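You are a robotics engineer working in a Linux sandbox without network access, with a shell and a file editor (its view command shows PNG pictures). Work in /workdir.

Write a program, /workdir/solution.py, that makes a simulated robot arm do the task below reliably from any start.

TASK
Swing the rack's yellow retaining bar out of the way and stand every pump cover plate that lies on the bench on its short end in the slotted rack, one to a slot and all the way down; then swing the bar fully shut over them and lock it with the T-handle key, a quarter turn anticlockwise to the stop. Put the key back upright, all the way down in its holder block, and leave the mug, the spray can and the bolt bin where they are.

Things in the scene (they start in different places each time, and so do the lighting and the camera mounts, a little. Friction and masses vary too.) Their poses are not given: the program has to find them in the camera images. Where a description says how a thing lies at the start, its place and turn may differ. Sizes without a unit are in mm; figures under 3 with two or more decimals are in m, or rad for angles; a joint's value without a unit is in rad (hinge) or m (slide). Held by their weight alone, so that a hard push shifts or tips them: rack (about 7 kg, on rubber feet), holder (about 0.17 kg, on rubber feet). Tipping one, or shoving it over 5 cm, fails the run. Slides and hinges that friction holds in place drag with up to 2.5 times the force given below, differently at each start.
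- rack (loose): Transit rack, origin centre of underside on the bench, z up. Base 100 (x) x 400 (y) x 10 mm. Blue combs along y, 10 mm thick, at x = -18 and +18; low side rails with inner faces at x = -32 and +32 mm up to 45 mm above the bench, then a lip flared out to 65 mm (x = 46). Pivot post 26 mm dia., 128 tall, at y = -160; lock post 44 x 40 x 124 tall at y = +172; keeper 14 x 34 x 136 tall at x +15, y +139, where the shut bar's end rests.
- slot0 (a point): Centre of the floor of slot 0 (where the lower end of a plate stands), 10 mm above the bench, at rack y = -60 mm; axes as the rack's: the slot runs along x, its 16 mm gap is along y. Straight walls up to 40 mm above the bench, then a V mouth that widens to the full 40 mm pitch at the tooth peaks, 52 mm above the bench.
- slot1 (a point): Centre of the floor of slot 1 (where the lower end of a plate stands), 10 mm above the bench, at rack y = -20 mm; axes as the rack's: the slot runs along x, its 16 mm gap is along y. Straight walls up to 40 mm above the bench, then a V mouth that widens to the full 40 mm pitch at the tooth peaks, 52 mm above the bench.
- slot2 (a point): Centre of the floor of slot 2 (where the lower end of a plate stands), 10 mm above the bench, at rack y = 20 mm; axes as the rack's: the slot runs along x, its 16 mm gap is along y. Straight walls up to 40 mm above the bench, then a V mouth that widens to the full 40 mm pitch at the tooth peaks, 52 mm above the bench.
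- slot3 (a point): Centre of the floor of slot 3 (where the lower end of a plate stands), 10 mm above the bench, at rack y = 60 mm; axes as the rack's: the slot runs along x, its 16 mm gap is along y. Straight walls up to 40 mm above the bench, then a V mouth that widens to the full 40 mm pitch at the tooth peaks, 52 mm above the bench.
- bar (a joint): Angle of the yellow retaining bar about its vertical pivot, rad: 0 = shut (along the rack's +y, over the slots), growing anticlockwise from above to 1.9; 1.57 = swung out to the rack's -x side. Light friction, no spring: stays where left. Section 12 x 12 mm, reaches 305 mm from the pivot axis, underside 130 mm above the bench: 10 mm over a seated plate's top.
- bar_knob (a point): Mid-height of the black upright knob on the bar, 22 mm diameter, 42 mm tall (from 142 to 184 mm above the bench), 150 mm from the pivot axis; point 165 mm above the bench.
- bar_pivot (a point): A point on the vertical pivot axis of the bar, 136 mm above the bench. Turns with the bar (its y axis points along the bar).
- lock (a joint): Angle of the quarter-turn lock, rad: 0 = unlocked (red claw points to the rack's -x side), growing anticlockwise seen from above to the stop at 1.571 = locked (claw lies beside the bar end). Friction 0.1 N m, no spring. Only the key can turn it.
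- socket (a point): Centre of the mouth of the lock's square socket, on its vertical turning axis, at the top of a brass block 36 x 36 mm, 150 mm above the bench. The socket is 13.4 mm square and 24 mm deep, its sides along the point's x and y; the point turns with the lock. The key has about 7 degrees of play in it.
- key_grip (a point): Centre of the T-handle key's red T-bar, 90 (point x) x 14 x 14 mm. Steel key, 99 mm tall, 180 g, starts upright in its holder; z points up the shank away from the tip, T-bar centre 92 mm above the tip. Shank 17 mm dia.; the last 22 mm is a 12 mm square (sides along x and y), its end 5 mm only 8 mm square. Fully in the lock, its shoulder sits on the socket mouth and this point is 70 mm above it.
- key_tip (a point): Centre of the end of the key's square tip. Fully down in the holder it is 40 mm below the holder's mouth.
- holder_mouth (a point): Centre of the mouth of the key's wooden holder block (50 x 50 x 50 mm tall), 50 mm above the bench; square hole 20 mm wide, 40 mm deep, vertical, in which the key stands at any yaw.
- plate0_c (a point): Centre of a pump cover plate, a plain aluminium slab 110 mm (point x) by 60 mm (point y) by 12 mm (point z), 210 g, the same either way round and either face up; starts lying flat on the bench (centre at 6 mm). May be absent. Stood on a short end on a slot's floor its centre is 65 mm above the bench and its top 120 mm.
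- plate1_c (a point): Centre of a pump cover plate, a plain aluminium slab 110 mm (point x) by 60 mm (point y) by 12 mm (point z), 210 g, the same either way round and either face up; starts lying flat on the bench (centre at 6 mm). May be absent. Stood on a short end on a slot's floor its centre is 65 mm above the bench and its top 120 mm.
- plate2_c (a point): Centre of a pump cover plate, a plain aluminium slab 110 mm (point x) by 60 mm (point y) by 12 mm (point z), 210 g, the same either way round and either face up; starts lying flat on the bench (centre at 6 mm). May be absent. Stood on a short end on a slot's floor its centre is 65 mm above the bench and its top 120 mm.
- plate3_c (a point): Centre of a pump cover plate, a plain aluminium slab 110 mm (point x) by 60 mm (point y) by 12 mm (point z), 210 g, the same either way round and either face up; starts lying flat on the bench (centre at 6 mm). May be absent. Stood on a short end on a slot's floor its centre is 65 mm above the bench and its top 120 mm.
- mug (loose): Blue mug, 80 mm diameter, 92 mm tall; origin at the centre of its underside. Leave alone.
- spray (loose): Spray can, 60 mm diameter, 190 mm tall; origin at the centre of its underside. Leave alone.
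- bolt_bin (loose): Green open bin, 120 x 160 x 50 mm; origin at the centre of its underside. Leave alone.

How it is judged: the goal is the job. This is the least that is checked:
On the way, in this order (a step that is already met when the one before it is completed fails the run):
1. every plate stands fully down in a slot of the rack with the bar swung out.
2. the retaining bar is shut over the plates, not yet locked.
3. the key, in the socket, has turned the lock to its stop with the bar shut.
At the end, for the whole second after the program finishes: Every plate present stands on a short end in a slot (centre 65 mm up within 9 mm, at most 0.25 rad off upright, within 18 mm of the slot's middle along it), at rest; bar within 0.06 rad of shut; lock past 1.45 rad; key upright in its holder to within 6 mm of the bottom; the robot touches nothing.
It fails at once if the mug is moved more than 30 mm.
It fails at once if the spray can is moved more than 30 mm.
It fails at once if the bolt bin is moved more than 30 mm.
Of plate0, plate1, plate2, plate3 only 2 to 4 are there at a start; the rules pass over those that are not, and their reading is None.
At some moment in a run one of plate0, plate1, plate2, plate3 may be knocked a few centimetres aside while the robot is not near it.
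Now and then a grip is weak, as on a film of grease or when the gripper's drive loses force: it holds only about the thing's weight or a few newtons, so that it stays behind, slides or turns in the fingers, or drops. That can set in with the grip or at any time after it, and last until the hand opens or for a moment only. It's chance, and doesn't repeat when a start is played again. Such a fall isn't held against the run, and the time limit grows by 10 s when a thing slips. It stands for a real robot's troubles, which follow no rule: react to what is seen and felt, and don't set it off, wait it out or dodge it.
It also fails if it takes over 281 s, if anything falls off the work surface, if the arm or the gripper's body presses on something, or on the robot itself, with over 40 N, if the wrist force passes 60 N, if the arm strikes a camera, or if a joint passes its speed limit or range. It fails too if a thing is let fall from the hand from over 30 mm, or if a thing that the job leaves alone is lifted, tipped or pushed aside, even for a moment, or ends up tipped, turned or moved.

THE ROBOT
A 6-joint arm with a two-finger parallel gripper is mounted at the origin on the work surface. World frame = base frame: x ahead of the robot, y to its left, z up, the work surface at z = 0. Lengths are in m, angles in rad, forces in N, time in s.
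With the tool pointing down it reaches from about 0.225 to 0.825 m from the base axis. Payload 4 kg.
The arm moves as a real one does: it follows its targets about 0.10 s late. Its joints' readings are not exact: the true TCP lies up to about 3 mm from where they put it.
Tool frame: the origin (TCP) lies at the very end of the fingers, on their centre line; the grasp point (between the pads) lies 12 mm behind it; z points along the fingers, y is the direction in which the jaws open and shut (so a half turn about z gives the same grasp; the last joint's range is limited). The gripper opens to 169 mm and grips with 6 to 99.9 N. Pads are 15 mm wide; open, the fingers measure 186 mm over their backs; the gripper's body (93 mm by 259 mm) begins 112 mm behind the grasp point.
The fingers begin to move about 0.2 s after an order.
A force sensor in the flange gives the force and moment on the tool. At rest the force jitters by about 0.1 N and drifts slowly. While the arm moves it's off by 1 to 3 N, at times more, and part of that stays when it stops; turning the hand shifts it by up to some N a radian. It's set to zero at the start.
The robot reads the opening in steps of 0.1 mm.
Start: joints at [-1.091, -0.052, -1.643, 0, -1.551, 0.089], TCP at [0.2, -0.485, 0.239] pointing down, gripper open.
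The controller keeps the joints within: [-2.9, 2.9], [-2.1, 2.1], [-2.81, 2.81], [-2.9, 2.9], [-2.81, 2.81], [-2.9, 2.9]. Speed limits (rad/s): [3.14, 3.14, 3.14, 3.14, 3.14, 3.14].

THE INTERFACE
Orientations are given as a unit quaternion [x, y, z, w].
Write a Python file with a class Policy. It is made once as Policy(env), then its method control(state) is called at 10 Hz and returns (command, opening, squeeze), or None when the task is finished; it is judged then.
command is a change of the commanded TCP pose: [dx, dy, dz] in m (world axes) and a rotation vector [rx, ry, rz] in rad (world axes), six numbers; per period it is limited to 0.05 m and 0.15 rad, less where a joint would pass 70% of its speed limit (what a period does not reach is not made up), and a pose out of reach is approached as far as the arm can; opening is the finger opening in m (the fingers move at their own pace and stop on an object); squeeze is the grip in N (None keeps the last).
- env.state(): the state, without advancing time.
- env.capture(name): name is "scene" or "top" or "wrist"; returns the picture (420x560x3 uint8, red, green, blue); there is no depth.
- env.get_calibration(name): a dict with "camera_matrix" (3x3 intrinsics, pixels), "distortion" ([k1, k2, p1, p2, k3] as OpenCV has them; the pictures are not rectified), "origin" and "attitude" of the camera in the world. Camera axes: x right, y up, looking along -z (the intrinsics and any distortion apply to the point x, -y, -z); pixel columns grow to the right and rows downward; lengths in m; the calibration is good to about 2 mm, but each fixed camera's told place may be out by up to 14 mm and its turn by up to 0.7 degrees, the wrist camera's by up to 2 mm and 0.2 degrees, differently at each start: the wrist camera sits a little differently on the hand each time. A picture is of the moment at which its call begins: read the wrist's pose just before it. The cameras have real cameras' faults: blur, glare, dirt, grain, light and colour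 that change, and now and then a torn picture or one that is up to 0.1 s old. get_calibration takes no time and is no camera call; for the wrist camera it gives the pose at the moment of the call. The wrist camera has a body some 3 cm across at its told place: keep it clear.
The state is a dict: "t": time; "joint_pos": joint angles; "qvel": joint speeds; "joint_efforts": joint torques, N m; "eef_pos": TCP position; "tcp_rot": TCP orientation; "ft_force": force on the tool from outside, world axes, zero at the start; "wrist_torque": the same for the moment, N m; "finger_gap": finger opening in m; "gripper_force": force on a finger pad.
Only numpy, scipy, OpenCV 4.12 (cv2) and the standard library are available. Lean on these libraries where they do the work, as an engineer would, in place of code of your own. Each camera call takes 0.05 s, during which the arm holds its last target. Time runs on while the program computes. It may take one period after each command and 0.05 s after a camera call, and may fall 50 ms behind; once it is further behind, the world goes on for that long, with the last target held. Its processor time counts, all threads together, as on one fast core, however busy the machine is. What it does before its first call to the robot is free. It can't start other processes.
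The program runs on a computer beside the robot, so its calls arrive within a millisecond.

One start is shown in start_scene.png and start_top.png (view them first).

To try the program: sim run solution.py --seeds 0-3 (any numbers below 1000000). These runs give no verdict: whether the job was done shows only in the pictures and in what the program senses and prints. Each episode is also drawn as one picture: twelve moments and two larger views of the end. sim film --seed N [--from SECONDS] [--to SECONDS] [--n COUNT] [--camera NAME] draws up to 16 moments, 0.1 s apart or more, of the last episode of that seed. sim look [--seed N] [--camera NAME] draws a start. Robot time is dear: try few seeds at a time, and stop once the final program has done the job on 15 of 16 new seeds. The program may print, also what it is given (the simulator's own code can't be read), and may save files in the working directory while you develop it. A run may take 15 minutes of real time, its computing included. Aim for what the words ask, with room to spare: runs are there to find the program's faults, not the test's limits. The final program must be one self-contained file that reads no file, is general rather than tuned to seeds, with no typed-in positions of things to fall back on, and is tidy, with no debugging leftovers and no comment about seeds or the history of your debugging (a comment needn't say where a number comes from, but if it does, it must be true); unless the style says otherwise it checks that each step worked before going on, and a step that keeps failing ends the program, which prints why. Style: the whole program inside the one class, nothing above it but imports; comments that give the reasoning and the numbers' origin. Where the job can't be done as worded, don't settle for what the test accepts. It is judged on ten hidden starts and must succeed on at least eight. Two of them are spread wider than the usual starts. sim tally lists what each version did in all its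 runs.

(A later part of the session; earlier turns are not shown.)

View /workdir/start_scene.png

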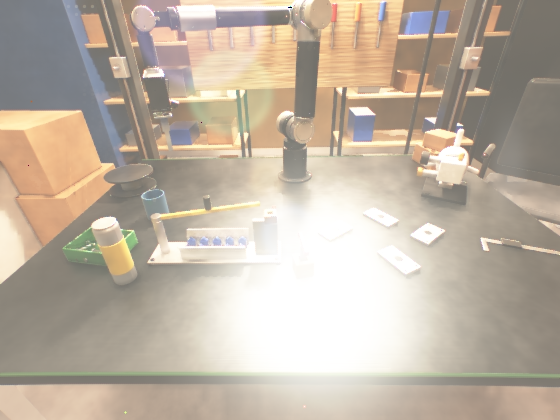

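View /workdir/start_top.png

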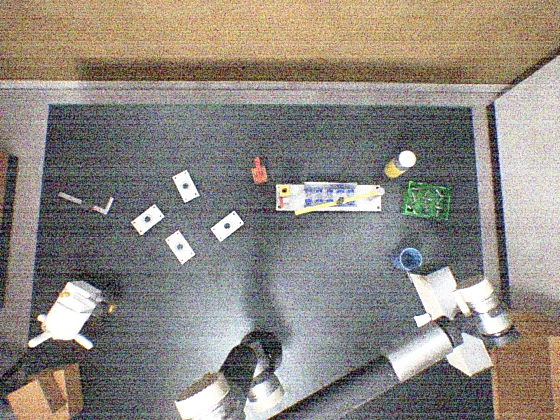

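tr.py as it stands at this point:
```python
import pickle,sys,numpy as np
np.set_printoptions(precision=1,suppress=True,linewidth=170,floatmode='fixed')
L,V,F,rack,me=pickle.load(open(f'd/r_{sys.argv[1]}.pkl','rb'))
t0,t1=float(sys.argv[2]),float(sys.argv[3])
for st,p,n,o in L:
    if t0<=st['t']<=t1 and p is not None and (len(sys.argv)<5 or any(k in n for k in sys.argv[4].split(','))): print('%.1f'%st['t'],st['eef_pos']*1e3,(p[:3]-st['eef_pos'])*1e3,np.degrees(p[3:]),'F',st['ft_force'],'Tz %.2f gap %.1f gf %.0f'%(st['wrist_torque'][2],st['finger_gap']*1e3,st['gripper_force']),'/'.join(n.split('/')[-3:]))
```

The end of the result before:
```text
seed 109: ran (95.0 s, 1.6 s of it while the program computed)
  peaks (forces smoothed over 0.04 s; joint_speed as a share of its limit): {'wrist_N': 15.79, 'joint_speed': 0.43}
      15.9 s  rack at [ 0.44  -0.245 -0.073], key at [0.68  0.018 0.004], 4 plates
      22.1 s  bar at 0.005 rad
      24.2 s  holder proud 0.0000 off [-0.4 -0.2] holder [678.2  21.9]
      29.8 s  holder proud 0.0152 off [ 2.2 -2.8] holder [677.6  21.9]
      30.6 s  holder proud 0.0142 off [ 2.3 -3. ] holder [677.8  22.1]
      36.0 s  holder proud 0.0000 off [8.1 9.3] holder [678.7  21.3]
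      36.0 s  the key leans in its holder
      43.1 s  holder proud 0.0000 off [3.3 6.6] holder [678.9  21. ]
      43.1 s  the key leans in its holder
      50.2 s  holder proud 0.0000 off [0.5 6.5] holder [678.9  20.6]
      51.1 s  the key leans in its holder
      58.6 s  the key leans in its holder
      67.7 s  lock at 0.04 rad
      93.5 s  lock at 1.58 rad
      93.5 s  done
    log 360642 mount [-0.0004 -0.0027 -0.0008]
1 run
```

```bash
cd /workdir && python3 - <<'E'
import pickle,numpy as np
np.set_printoptions(precision=1,suppress=True,linewidth=170)
L,V,F,rack,me=pickle.load(open('d/r_360642.pkl','rb'))
for f in F:
    if V[f[0]]['t']>23 and (len(f[1])==64 or f[4][3]==0 and f[3][3]!=0): print(round(V[f[0]]['t'],1),len(f[1]),round(f[2],2),f[3]*1e3)
E
python3 tr.py 360642 45 49 | cut -c1-150;  python3 tr.py 360642 61 65.5 | cut -c1-150; python3 tr.py 360642 87 91 | cut -c1-150; sim film --seed 109 --from 45 --to 49.5 --n 16 --camera wrist
```

```text
24.2 64 0.88 [678.2  21.9  -0.1]
24.2 82 1.0 [677.7  21.7   6.1  -0.  974.7]
24.2 82 1.0 [677.7  21.7   5.9  -1.2 978.6]
29.8 64 0.84 [677.6  21.9  -2.5]
29.8 82 0.94 [ 682.4   18.8    1.1    0.  1044.4]
29.8 82 1.0 [679.8  19.1   1.2  15.2 989.4]
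30.6 64 0.84 [677.8  22.1  -2.7]
30.6 82 0.94 [ 682.5   18.9    1.7    0.  1028.5]
30.6 82 1.0 [680.1  19.1   0.3  14.2 982.9]
36.0 64 0.86 [678.7  21.3   3.4]
36.0 82 0.94 [685.8  30.4  46.   -0.  991.2]
36.0 82 1.0 [ 686.7   30.6   46.5   -6.  1015.6]
43.1 64 0.88 [678.9  21.   -3.2]
43.1 82 1.0 [682.1  27.6  44.9  -0.  985.6]
43.1 82 1.0 [682.3  27.6  44.9  -2.9 996. ]
50.2 64 0.86 [678.9  20.6  -2.8]
50.2 82 1.0 [679.3  27.   42.4  -0.  984.2]
50.2 82 1.0 [679.3  27.1  43.   -2.  994.1]
51.1 64 0.88 [679.1  20.7  -7. ]
51.1 82 1.0 [679.1  27.1  40.9  -0.  994. ]
51.1 82 1.0 [679.2  27.1  41.3  -1.2 995.9]
58.6 64 0.88 [678.9  20.2  -3.9]
58.6 82 1.0 [678.8  26.4  39.2  -0.  983.5]
58.6 82 1.0 [678.9  26.4  38.4  -1.3 989.5]
66.2 64 0.86 [679.   19.2   5.1]
66.2 82 1.0 [679.9  17.8  36.1  -0.  979.4]
66.2 82 1.0 [680.   17.7  35.5  -1.6 982.9]
67.7 64 1.0 [450.9 -72.3 -29. ]
92.1 64 0.88 [678.8  19.    1.6]
92.1 82 1.0 [678.8  19.    1.5  -0.  972.7]
92.1 82 1.0 [678.9  18.9   1.6  -1.7 981.5]
93.5 64 1.0 [ 450.8  -72.  1502.1]
45.0 [681.7  27.0  97.6] [-0.1  0.6 -0.1] [ 2.6 -3.0] F [ 0.7 -2.0  0.8] Tz -0.05 gap 14.5 gf 6 straighten_key/grip_key/wait
45.1 [681.7  27.0  97.6] [-0.0  0.6 -0.1] [ 2.6 -3.0] F [ 1.0 -2.1  1.3] Tz -0.04 gap 14.5 gf 6 straighten_key/grip_key/wait
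45.2 [681.7  27.0  97.6] [-0.1  0.4  0.2] [ 2.6 -2.8] F [ 0.6 -2.0  1.4] Tz -0.05 gap 14.5 gf 6 straighten_key/move/follow
45.4 [681.7  27.0  97.4] [-0.4 -0.2  1.0] [ 2.6 -2.5] F [ 0.7 -1.9  5.3] Tz -0.04 gap 14.5 gf 6 straighten_key/move/follow
45.5 [681.7  27.0  97.3] [-0.7 -1.1  2.0] [ 2.6 -2.1] F [ 1.1 -1.9  5.5] Tz -0.06 gap 14.5 gf 6 straighten_key/move/follow
45.5 [681.3  26.9  97.4] [-0.7 -2.1  3.1] [ 2.6 -1.5] F [ 1.1 -1.7  3.2] Tz -0.04 gap 14.5 gf 6 straighten_key/move/follow
45.6 [680.4  26.5  97.7] [-0.3 -2.8  4.0] [ 2.6 -0.9] F [ 1.1 -1.6  0.1] Tz -0.05 gap 14.5 gf 6 straighten_key/move/follow
45.8 [679.4  25.5  98.3] [ 0.3 -2.7  4.3] [ 2.6 -0.4] F [ 0.9 -1.4 -2.3] Tz -0.06 gap 14.4 gf 6 straighten_key/move/follow
45.9 [679.1  24.1 100.1] [ 0.4 -1.9  3.1] [ 2.6 -0.1] F [ 0.8 -1.8 -1.9] Tz -0.05 gap 14.4 gf 6 straighten_key/move/follow
46.0 [679.1  22.8 101.7] [ 0.2 -0.9  1.8] [ 2.6 -0.0] F [ 0.9 -1.3 -2.1] Tz -0.04 gap 14.2 gf 6 straighten_key/move/follow
46.0 [679.2  21.9 102.8] [ 0.2 -0.0  0.7] [ 2.6 -0.0] F [ 0.7 -1.4 -2.0] Tz -0.05 gap 14.2 gf 6 seat/rest_force/wait
46.1 [679.2  21.7 103.3] [0.2 0.3 0.2] [ 2.6 -0.0] F [ 0.7 -1.2 -2.4] Tz -0.05 gap 13.2 gf 80 seat/rest_force/wait
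46.2 [679.2  21.9 103.4] [0.1 0.0 0.1] [ 2.6 -0.0] F [ 0.7 -1.1 -2.2] Tz -0.03 gap 13.2 gf 80 seat/rest_force/wait
46.4 [679.3  22.2 103.4] [ 0.1 -0.2 -1.9] [ 2.6 -0.0] F [ 0.7 -1.4 -2.4] Tz -0.04 gap 13.2 gf 80 straighten_key/put_key_home/seat
46.5 [679.4  22.2 103.2] [-0.0 -0.3 -2.4] [ 2.6 -0.0] F [ 0.7 -1.4 -1.8] Tz -0.04 gap 13.2 gf 80 straighten_key/put_key_home/seat
46.5 [679.4  21.9 102.2] [-0.0  0.0 -2.4] [ 2.6 -0.0] F [ 0.4 -1.4 -2.3] Tz -0.05 gap 13.2 gf 80 straighten_key/put_key_home/seat
46.6 [679.4  21.7 101.7] [ 0.0  0.3 -2.4] [ 2.6 -0.0] F [ 0.3 -0.9 -2.0] Tz -0.03 gap 13.2 gf 80 straighten_key/put_key_home/seat
46.8 [679.4  21.5 101.2] [-0.0  0.4 -0.9] [ 2.6 -0.0] F [ 0.1 -0.7 -1.5] Tz -0.03 gap 13.2 gf 80 straighten_key/put_key_home/seat
46.9 [679.4  21.5 101.0] [-0.0  0.5 -0.9] [ 2.6 -0.0] F [ 0.3 -0.4 -1.6] Tz -0.03 gap 13.2 gf 80 straighten_key/put_key_home/seat
47.0 [679.4  21.3 101.0] [-0.0  0.6 -0.9] [ 2.6 -0.0] F [ 0.6 -0.5 -1.1] Tz -0.02 gap 13.2 gf 80 straighten_key/put_key_home/seat
47.0 [679.4  21.3 100.7] [-0.0  0.7 -0.9] [ 2.6 -0.0] F [ 0.9 -0.3 -1.2] Tz -0.05 gap 13.2 gf 80 straighten_key/put_key_home/seat
47.1 [679.4  21.3 100.3] [-0.1  0.7 -0.9] [ 2.6 -0.0] F [ 0.7 -0.3 -1.0] Tz -0.04 gap 13.2 gf 80 straighten_key/put_key_home/seat
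47.2 [679.5  21.2  99.9] [-0.1  0.7 -0.9] [ 2.6 -0.0] F [ 0.6 -0.5 -1.1] Tz -0.05 gap 13.2 gf 80 straighten_key/put_key_home/seat
47.4 [679.5  21.2  99.6] [-0.1  0.8 -0.9] [ 2.6 -0.0] F [ 0.5 -0.3 -1.0] Tz -0.05 gap 13.2 gf 80 straighten_key/put_key_home/seat
47.5 [679.5  21.2  99.3] [-0.1  0.8 -0.9] [ 2.6 -0.0] F [ 0.8 -0.4 -1.0] Tz -0.04 gap 13.2 gf 80 straighten_key/put_key_home/seat
47.5 [679.5  21.2  98.8] [-0.1  0.7 -0.9] [ 2.6 -0.0] F [ 0.7 -0.5 -0.8] Tz -0.04 gap 13.2 gf 80 straighten_key/put_key_home/seat
47.6 [679.5  21.2  98.4] [-0.1  0.7 -0.9] [ 2.6 -0.0] F [ 0.8 -0.4 -0.9] Tz -0.05 gap 13.2 gf 80 straighten_key/put_key_home/seat
47.8 [679.5  21.2  98.2] [-0.1  0.8 -0.9] [ 2.6 -0.0] F [ 0.8 -0.1  0.9] Tz -0.06 gap 13.2 gf 80 straighten_key/put_key_home/seat
47.9 [679.5  21.2  98.1] [ 0.1 -0.2  0.4] [ 2.6 -0.0] F [ 0.9 -0.2  2.0] Tz -0.04 gap 13.2 gf 80 straighten_key/put_key_home/seat
48.0 [679.5  21.1  98.1] [ 0.1 -0.1  0.4] [ 2.6 -0.0] F [1.0 0.3 2.7] Tz -0.05 gap 13.2 gf 80 straighten_key/put_key_home/wait
48.0 [679.6  20.2  98.1] [0.1 0.7 0.4] [ 2.6 -0.0] F [ 0.8 -0.3  2.0] Tz -0.05 gap 14.0 gf 6 straighten_key/put_key_home/wait
48.1 [679.6  20.2  98.1] [0.1 0.8 0.4] [ 2.6 -0.0] F [ 1.0 -0.2  1.9] Tz -0.05 gap 14.0 gf 6 straighten_key/put_key_home/wait
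48.2 [679.6  20.2  98.1] [0.0 0.8 0.4] [ 2.6 -0.0] F [ 0.9 -0.2  2.3] Tz -0.05 gap 14.0 gf 6 release/wait_for_fingers/wait
48.4 [679.6  20.2  98.1] [0.0 0.8 0.4] [ 2.6 -0.0] F [ 1.0 -0.1  2.7] Tz -0.07 gap 14.0 gf 6 release/wait_for_fingers/wait
48.5 [679.5  20.2  98.1] [0.2 0.8 0.4] [ 2.6 -0.0] F [ 1.2 -0.3  2.8] Tz -0.06 gap 14.0 gf 6 release/wait_for_fingers/wait
48.5 [679.1  19.8  97.7] [0.5 1.2 0.9] [ 2.6 -0.0] F [ 0.9 -1.3  0.0] Tz -0.05 gap 29.6 gf 0 release/wait_for_fingers/wait
48.6 [679.0  19.6  97.5] [0.6 1.4 1.0] [ 2.6 -0.0] F [ 1.0 -1.2  0.3] Tz -0.06 gap 38.7 gf 0 release/wait_for_fingers/wait
48.8 [679.0  19.5  97.5] [0.7 1.4 1.0] [ 2.6 -0.0] F [ 1.0 -1.2  0.2] Tz -0.05 gap 39.9 gf 0 release/wait_for_fingers/wait
48.9 [678.9  19.5  97.5] [0.7 1.5 6.0] [ 2.6 -0.0] F [ 0.9 -1.1  0.1] Tz -0.06 gap 40.0 gf 0 let_go/move/follow
49.0 [678.8  19.5  98.5] [ 0.8  1.5 15.0] [ 2.6 -0.0] F [ 0.9 -1.5 -0.4] Tz -0.05 gap 40.0 gf 0 let_go/move/follow
61.0 [678.9  25.5  97.6] [-0.0 -1.1  2.2] [ 2.2 -0.1] F [ 0.7 -1.4  1.4] Tz -0.03 gap 14.5 gf 6 straighten_key/move/follow
61.1 [678.9  25.4  97.6] [-0.0 -2.2  3.6] [ 2.2 -0.1] F [ 0.6 -1.4  1.4] Tz -0.04 gap 14.4 gf 6 straighten_key/move/follow
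61.2 [678.6  24.8  97.8] [ 0.2 -2.7  4.6] [ 2.2 -0.0] F [ 0.7 -1.2 -1.1] Tz -0.05 gap 14.4 gf 6 straighten_key/move/follow
61.3 [678.1  24.0  98.8] [ 0.8 -2.5  4.3] [ 2.2 -0.0] F [ 0.7 -1.3 -1.4] Tz -0.05 gap 14.4 gf 6 straighten_key/move/follow
61.4 [677.8  23.1 100.2] [ 1.0 -1.9  3.3] [2.2 0.0] F [ 0.8 -1.4 -2.0] Tz -0.03 gap 14.4 gf 6 straighten_key/move/follow
61.5 [677.7  21.9 101.3] [ 1.2 -0.7  2.2] [2.2 0.0] F [ 1.1 -0.9 -2.0] Tz -0.05 gap 14.2 gf 6 seat/rest_force/wait
61.6 [677.7  21.1 101.8] [1.2 0.1 1.7] [2.2 0.0] F [ 1.2 -0.6 -2.4] Tz -0.05 gap 13.2 gf 80 seat/rest_force/wait
61.7 [677.7  20.8 102.1] [1.2 0.3 1.4] [2.2 0.0] F [ 1.0 -0.5 -2.7] Tz -0.05 gap 13.2 gf 80 seat/rest_force/wait
61.8 [678.0  20.6 102.6] [ 0.9  0.5 -1.1] [2.2 0.0] F [ 0.8 -0.3 -2.4] Tz -0.06 gap 13.2 gf 80 straighten_key/put_key_home/seat
61.9 [678.1  20.5 102.7] [ 0.8  0.7 -1.6] [2.2 0.0] F [ 0.7 -0.6 -2.2] Tz -0.04 gap 13.2 gf 80 straighten_key/put_key_home/seat
62.0 [678.2  20.5 102.8] [ 0.7  0.7 -1.6] [2.2 0.0] F [ 0.5 -0.5 -2.3] Tz -0.05 gap 13.2 gf 80 straighten_key/put_key_home/seat
62.1 [678.2  20.4 102.7] [ 0.7  0.7 -1.6] [2.2 0.0] F [ 0.8 -0.4 -2.0] Tz -0.03 gap 13.2 gf 80 straighten_key/put_key_home/seat
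62.2 [678.6  20.5 102.7] [ 0.3  0.7 -1.6] [2.2 0.0] F [ 0.4 -0.9 -2.1] Tz -0.06 gap 13.2 gf 80 straighten_key/put_key_home/seat
62.3 [679.0  20.5 102.8] [-0.1  0.7 -1.6] [2.2 0.0] F [ 0.3 -1.0 -2.2] Tz -0.03 gap 13.2 gf 80 straighten_key/put_key_home/seat
62.4 [679.2  20.5 102.7] [-0.3  0.7 -1.6] [2.2 0.0] F [ 0.3 -1.0 -2.0] Tz -0.04 gap 13.2 gf 80 straighten_key/put_key_home/seat
62.5 [679.3  20.5 102.7] [-0.4  0.7 -1.6] [2.2 0.0] F [ 0.0 -0.8 -1.9] Tz -0.04 gap 13.2 gf 80 straighten_key/put_key_home/seat
62.6 [679.3  20.5 102.6] [-0.4  0.7 -1.6] [2.2 0.0] F [-0.3 -0.9 -1.4] Tz -0.04 gap 13.2 gf 80 straighten_key/put_key_home/seat
62.7 [679.2  20.5 102.3] [-0.4  0.7 -1.6] [2.2 0.0] F [ 0.0 -0.9 -1.5] Tz -0.04 gap 13.2 gf 80 straighten_key/put_key_home/seat
62.8 [679.2  20.5 101.9] [-0.3  0.7 -1.6] [2.2 0.0] F [ 0.4 -0.9 -1.6] Tz -0.04 gap 13.2 gf 80 straighten_key/put_key_home/seat
62.9 [679.1  20.5 101.3] [-0.2  0.7 -1.6] [2.2 0.0] F [ 0.5 -0.8 -1.4] Tz -0.04 gap 13.2 gf 80 straighten_key/put_key_home/seat
63.0 [679.0  20.5 100.6] [-0.2  0.7 -0.1] [2.2 0.0] F [ 0.7 -0.2 -1.2] Tz -0.04 gap 13.2 gf 80 straighten_key/put_key_home/seat
63.1 [679.1  20.5 100.0] [-0.2  0.7 -0.1] [2.2 0.0] F [ 1.0 -0.4 -1.3] Tz -0.04 gap 13.2 gf 80 straighten_key/put_key_home/seat
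63.2 [679.1  20.5 100.1] [-0.2  0.7 -0.1] [2.2 0.0] F [ 0.7 -0.4 -1.2] Tz -0.05 gap 13.2 gf 80 straighten_key/put_key_home/seat
63.3 [679.1  20.5 100.0] [-0.2  0.7 -0.1] [2.2 0.0] F [ 0.8 -0.4 -1.3] Tz -0.04 gap 13.2 gf 80 straighten_key/put_key_home/seat
63.4 [679.1  20.5 100.0] [-0.2  0.7 -0.1] [2.2 0.0] F [ 0.9 -0.4 -1.1] Tz -0.05 gap 13.2 gf 80 straighten_key/put_key_home/seat
63.5 [679.1  20.5 100.0] [-0.2  0.7 -0.1] [2.2 0.0] F [ 0.7 -0.6 -1.1] Tz -0.03 gap 13.2 gf 80 straighten_key/put_key_home/seat
63.6 [679.1  20.5 100.0] [-0.2  0.7 -0.1] [2.2 0.0] F [ 0.6 -0.5 -1.1] Tz -0.03 gap 13.2 gf 80 straighten_key/put_key_home/seat
63.7 [679.1  20.5 100.0] [-0.2  0.7 -0.1] [2.2 0.0] F [ 0.8 -0.5 -1.2] Tz -0.05 gap 13.2 gf 80 straighten_key/put_key_home/seat
63.8 [679.1  20.5 100.0] [0.9 0.5 1.2] [2.2 0.0] F [ 0.8 -0.5 -1.1] Tz -0.04 gap 13.2 gf 80 straighten_key/put_key_home/seat
63.9 [679.1  20.5  99.6] [0.9 0.5 1.6] [2.2 0.0] F [ 0.6 -0.4 -1.0] Tz -0.05 gap 13.2 gf 80 straighten_key/put_key_home/wait
64.0 [679.2  20.2  98.9] [0.8 0.8 2.3] [2.2 0.0] F [ 0.9 -0.8 -1.7] Tz -0.03 gap 14.0 gf 6 straighten_key/put_key_home/wait
64.1 [679.2  20.2  99.5] [0.8 0.9 1.7] [2.2 0.0] F [ 0.8 -1.2 -1.6] Tz -0.04 gap 14.0 gf 6 straighten_key/put_key_home/wait
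64.2 [679.4  20.2 100.1] [0.6 0.8 1.1] [2.2 0.0] F [ 0.4 -0.8 -1.7] Tz -0.03 gap 14.0 gf 6 release/wait_for_fingers/wait
64.3 [679.4  20.2 100.5] [0.6 0.8 0.7] [2.2 0.0] F [ 0.3 -1.2 -1.8] Tz -0.03 gap 14.0 gf 6 release/wait_for_fingers/wait
64.4 [679.4  20.2 100.8] [0.5 0.8 0.4] [2.2 0.0] F [ 0.6 -1.0 -1.8] Tz -0.02 gap 14.0 gf 6 release/wait_for_fingers/wait
64.5 [680.1  20.2 101.3] [-0.1  0.9 -0.1] [2.2 0.0] F [ 0.5 -1.1  0.3] Tz -0.03 gap 29.6 gf 0 release/wait_for_fingers/wait
64.6 [680.4  20.2 101.4] [-0.4  0.8 -0.2] [2.2 0.0] F [ 0.6 -1.0 -0.0] Tz -0.03 gap 38.7 gf 0 release/wait_for_fingers/wait
64.7 [680.4  20.2 101.4] [-0.4  0.8 -0.2] [2.2 0.0] F [ 0.5 -1.2 -0.1] Tz -0.03 gap 39.9 gf 0 release/wait_for_fingers/wait
64.8 [680.4  20.2 101.3] [-0.4  0.8  4.8] [2.2 0.0] F [ 0.6 -1.2  0.1] Tz -0.03 gap 40.0 gf 0 let_go/move/follow
64.9 [680.1  20.2 102.1] [-0.1  0.9 14.1] [2.2 0.0] F [ 0.5 -1.7 -0.4] Tz -0.04 gap 40.0 gf 0 let_go/move/follow
65.0 [679.5  20.1 106.4] [ 0.5  0.9 19.8] [2.2 0.0] F [ 0.4 -1.7 -1.8] Tz -0.05 gap 40.0 gf 0 let_go/move/follow
65.1 [679.8  20.1 116.1] [ 0.2  0.9 20.1] [2.2 0.0] F [ 0.5 -1.6 -0.2] Tz -0.03 gap 40.0 gf 0 let_go/move/follow
65.2 [680.1  20.2 127.0] [-0.1  0.9 14.2] [2.2 0.0] F [ 0.7 -1.8  0.0] Tz -0.05 gap 40.0 gf 0 let_go/move/follow
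65.3 [680.4  20.2 136.5] [-6.6  2.7  7.6] [2.0 0.0] F [ 0.6 -1.6  0.1] Tz -0.06 gap 40.0 gf 0 find_key/look_at/follow
65.4 [679.2  20.0 142.1] [-17.7   6.7   7.6] [1.6 0.0] F [ 1.4 -1.3 -0.5] Tz -0.04 gap 40.0 gf 0 find_key/look_at/follow
65.5 [673.0  19.9 146.9] [-29.9  12.7  11.2] [1.0 0.0] F [ 2.2 -3.5 -0.1] Tz -0.07 gap 40.0 gf 0 find_key/look_at/follow
87.0 [678.9  18.5 130.6] [ 0.1  0.7 -2.7] [0.3 0.0] F [ 0.9 -1.3 -1.1] Tz -0.05 gap 13.2 gf 80 lock_bar/put_key_home/seat
87.1 [678.9  18.6 129.1] [ 0.1  0.7 -2.7] [0.3 0.0] F [ 0.9 -1.4 -1.2] Tz -0.05 gap 13.2 gf 80 lock_bar/put_key_home/seat
87.2 [678.9  18.5 127.6] [ 0.1  0.7 -2.7] [0.3 0.0] F [ 0.7 -1.4 -1.5] Tz -0.04 gap 13.2 gf 80 lock_bar/put_key_home/seat
87.3 [678.9  18.5 126.2] [ 0.1  0.7 -2.7] [0.3 0.0] F [ 0.5 -1.5 -1.1] Tz -0.03 gap 13.2 gf 80 lock_bar/put_key_home/seat
87.4 [678.9  18.6 124.7] [ 0.1  0.7 -2.7] [0.3 0.0] F [ 0.1 -1.4 -1.4] Tz -0.03 gap 13.2 gf 80 lock_bar/put_key_home/seat
87.5 [678.9  18.5 123.3] [ 0.1  0.7 -2.7] [0.3 0.0] F [ 0.7 -1.5 -1.4] Tz -0.05 gap 13.2 gf 80 lock_bar/put_key_home/seat
87.6 [678.9  18.6 121.8] [ 0.1  0.7 -2.7] [0.3 0.0] F [ 0.4 -1.5 -1.2] Tz -0.04 gap 13.2 gf 80 lock_bar/put_key_home/seat
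87.7 [678.9  18.6 120.4] [ 0.1  0.7 -2.7] [0.3 0.0] F [ 0.4 -1.4 -1.3] Tz -0.05 gap 13.2 gf 80 lock_bar/put_key_home/seat
87.8 [678.9  18.6 118.9] [ 0.0  0.7 -2.7] [0.3 0.0] F [ 0.7 -1.2 -1.5] Tz -0.05 gap 13.2 gf 80 lock_bar/put_key_home/seat
87.9 [678.9  18.6 117.5] [ 0.1  0.7 -2.7] [0.3 0.0] F [ 0.4 -1.1 -1.3] Tz -0.03 gap 13.2 gf 80 lock_bar/put_key_home/seat
88.0 [678.9  18.6 116.0] [ 0.0  0.7 -2.7] [0.3 0.0] F [ 0.7 -1.6 -1.3] Tz -0.05 gap 13.2 gf 80 lock_bar/put_key_home/seat
88.1 [678.9  18.6 114.6] [ 0.1  0.7 -2.7] [0.3 0.0] F [ 0.9 -1.5 -1.5] Tz -0.04 gap 13.2 gf 80 lock_bar/put_key_home/seat
88.2 [678.9  18.5 113.1] [ 0.1  0.7 -2.7] [0.3 0.0] F [ 0.7 -1.5 -1.7] Tz -0.04 gap 13.2 gf 80 lock_bar/put_key_home/seat
88.3 [678.9  18.6 111.7] [ 0.1  0.7 -2.7] [0.3 0.0] F [ 1.0 -1.4 -1.1] Tz -0.05 gap 13.2 gf 80 lock_bar/put_key_home/seat
88.4 [678.9  18.6 110.2] [ 0.1  0.7 -2.7] [0.3 0.0] F [ 1.1 -1.4 -1.3] Tz -0.03 gap 13.2 gf 80 lock_bar/put_key_home/seat
88.5 [678.9  18.5 108.7] [ 0.1  0.7 -2.7] [0.3 0.0] F [ 0.9 -1.4 -1.2] Tz -0.05 gap 13.2 gf 80 lock_bar/put_key_home/seat
88.6 [678.9  18.6 107.3] [ 0.1  0.7 -2.7] [0.3 0.0] F [ 0.7 -1.3 -1.3] Tz -0.05 gap 13.2 gf 80 lock_bar/put_key_home/seat
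88.7 [678.9  18.5 105.8] [ 0.1  0.7 -2.7] [0.3 0.0] F [ 0.6 -1.2 -1.4] Tz -0.05 gap 13.2 gf 80 lock_bar/put_key_home/seat
88.8 [678.9  18.6 104.4] [ 0.1  0.7 -2.7] [0.3 0.0] F [ 0.9 -1.6 -1.3] Tz -0.05 gap 13.2 gf 80 lock_bar/put_key_home/seat
88.9 [678.9  18.6 102.9] [ 0.1  0.7 -2.7] [0.3 0.0] F [ 0.5 -1.4 -1.3] Tz -0.04 gap 13.2 gf 80 lock_bar/put_key_home/seat
89.0 [678.9  18.6 101.5] [ 0.1  0.7 -1.2] [0.3 0.0] F [ 0.6 -1.3 -1.2] Tz -0.04 gap 13.2 gf 80 lock_bar/put_key_home/seat
89.1 [678.8  18.6 100.3] [ 0.2  0.7 -1.2] [0.3 0.0] F [ 0.4 -1.4 -1.4] Tz -0.04 gap 13.2 gf 80 lock_bar/put_key_home/seat
89.2 [679.0  18.6 100.0] [ 0.0  0.7 -1.2] [0.3 0.0] F [ 0.7 -1.3 -1.0] Tz -0.03 gap 13.2 gf 80 lock_bar/put_key_home/seat
89.3 [678.9  18.5  99.2] [ 0.1  0.7 -1.2] [0.3 0.0] F [ 0.4 -1.3 -1.2] Tz -0.04 gap 13.2 gf 80 lock_bar/put_key_home/seat
89.4 [678.9  18.4  98.7] [ 0.1  0.8 -1.2] [0.3 0.0] F [ 0.6 -1.3 -1.0] Tz -0.04 gap 13.2 gf 80 lock_bar/put_key_home/seat
89.5 [678.9  18.4  98.0] [ 0.1  0.8 -1.2] [0.3 0.0] F [ 0.5 -1.3 -1.2] Tz -0.04 gap 13.2 gf 80 lock_bar/put_key_home/seat
89.6 [679.0  18.4  97.6] [-0.0  0.8 -1.2] [0.3 0.0] F [ 0.5 -1.3  0.6] Tz -0.03 gap 13.2 gf 80 lock_bar/put_key_home/seat
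89.7 [679.0  18.4  97.6] [-0.1  0.7  0.1] [0.3 0.0] F [ 0.4 -1.6  2.3] Tz -0.03 gap 13.2 gf 80 lock_bar/put_key_home/seat
89.8 [679.0  18.4  97.6] [-0.1  0.7  0.1] [0.3 0.0] F [ 0.5 -1.3  2.8] Tz -0.04 gap 13.2 gf 80 lock_bar/put_key_home/wait
89.9 [679.1  18.4  97.5] [-0.2  0.7  0.2] [0.3 0.0] F [ 0.1 -1.2  1.5] Tz -0.05 gap 13.9 gf 6 lock_bar/put_key_home/wait
90.0 [679.1  18.4  97.5] [-0.2  0.6  0.2] [0.3 0.0] F [ 0.2 -1.0  1.5] Tz -0.02 gap 13.9 gf 6 lock_bar/put_key_home/wait
90.1 [679.1  18.4  97.5] [-0.2  0.6  0.2] [0.3 0.0] F [ 0.3 -0.8  1.7] Tz -0.03 gap 13.9 gf 6 release/wait_for_fingers/wait
90.2 [679.1  18.4  97.5] [-0.2  0.7  0.2] [0.3 0.0] F [ 0.4 -0.8  1.6] Tz -0.04 gap 13.9 gf 6 release/wait_for_fingers/wait
90.3 [679.1  18.4  97.5] [-0.2  0.6  0.2] [0.3 0.0] F [ 0.4 -0.9  1.8] Tz -0.04 gap 13.9 gf 6 release/wait_for_fingers/wait
90.4 [679.2  18.2  97.5] [-0.3  0.9  0.2] [0.3 0.0] F [ 0.2 -1.4  0.5] Tz -0.03 gap 29.6 gf 0 release/wait_for_fingers/wait
90.5 [679.2  18.1  97.4] [-0.3  1.0  0.2] [0.3 0.0] F [ 0.2 -1.6  0.1] Tz -0.04 gap 38.7 gf 0 release/wait_for_fingers/wait
90.6 [679.2  18.1  97.4] [-0.3  1.0  0.2] [0.3 0.0] F [ 0.3 -1.5  0.1] Tz -0.04 gap 39.9 gf 0 release/wait_for_fingers/wait
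90.7 [679.0  18.0  97.5] [-0.1  1.0  5.2] [0.3 0.0] F [ 0.6 -1.5  0.6] Tz -0.03 gap 40.0 gf 0 let_go/move/follow
90.8 [677.9  17.9  97.5] [ 1.0  1.2 15.2] [0.3 0.0] F [ 1.0 -1.7  0.3] Tz -0.04 gap 40.0 gf 0 let_go/move/follow
90.9 [676.2  17.8 100.6] [ 2.8  1.3 22.1] [0.3 0.0] F [ 0.2 -1.4 -2.4] Tz -0.05 gap 40.0 gf 0 let_go/move/follow
91.0 [677.2  17.8 111.0] [ 1.7  1.3 21.6] [0.3 0.0] F [ 0.5 -1.2  0.1] Tz -0.03 gap 40.0 gf 0 let_go/move/follow
picture: /workdir/pics/part_5_109.png
```

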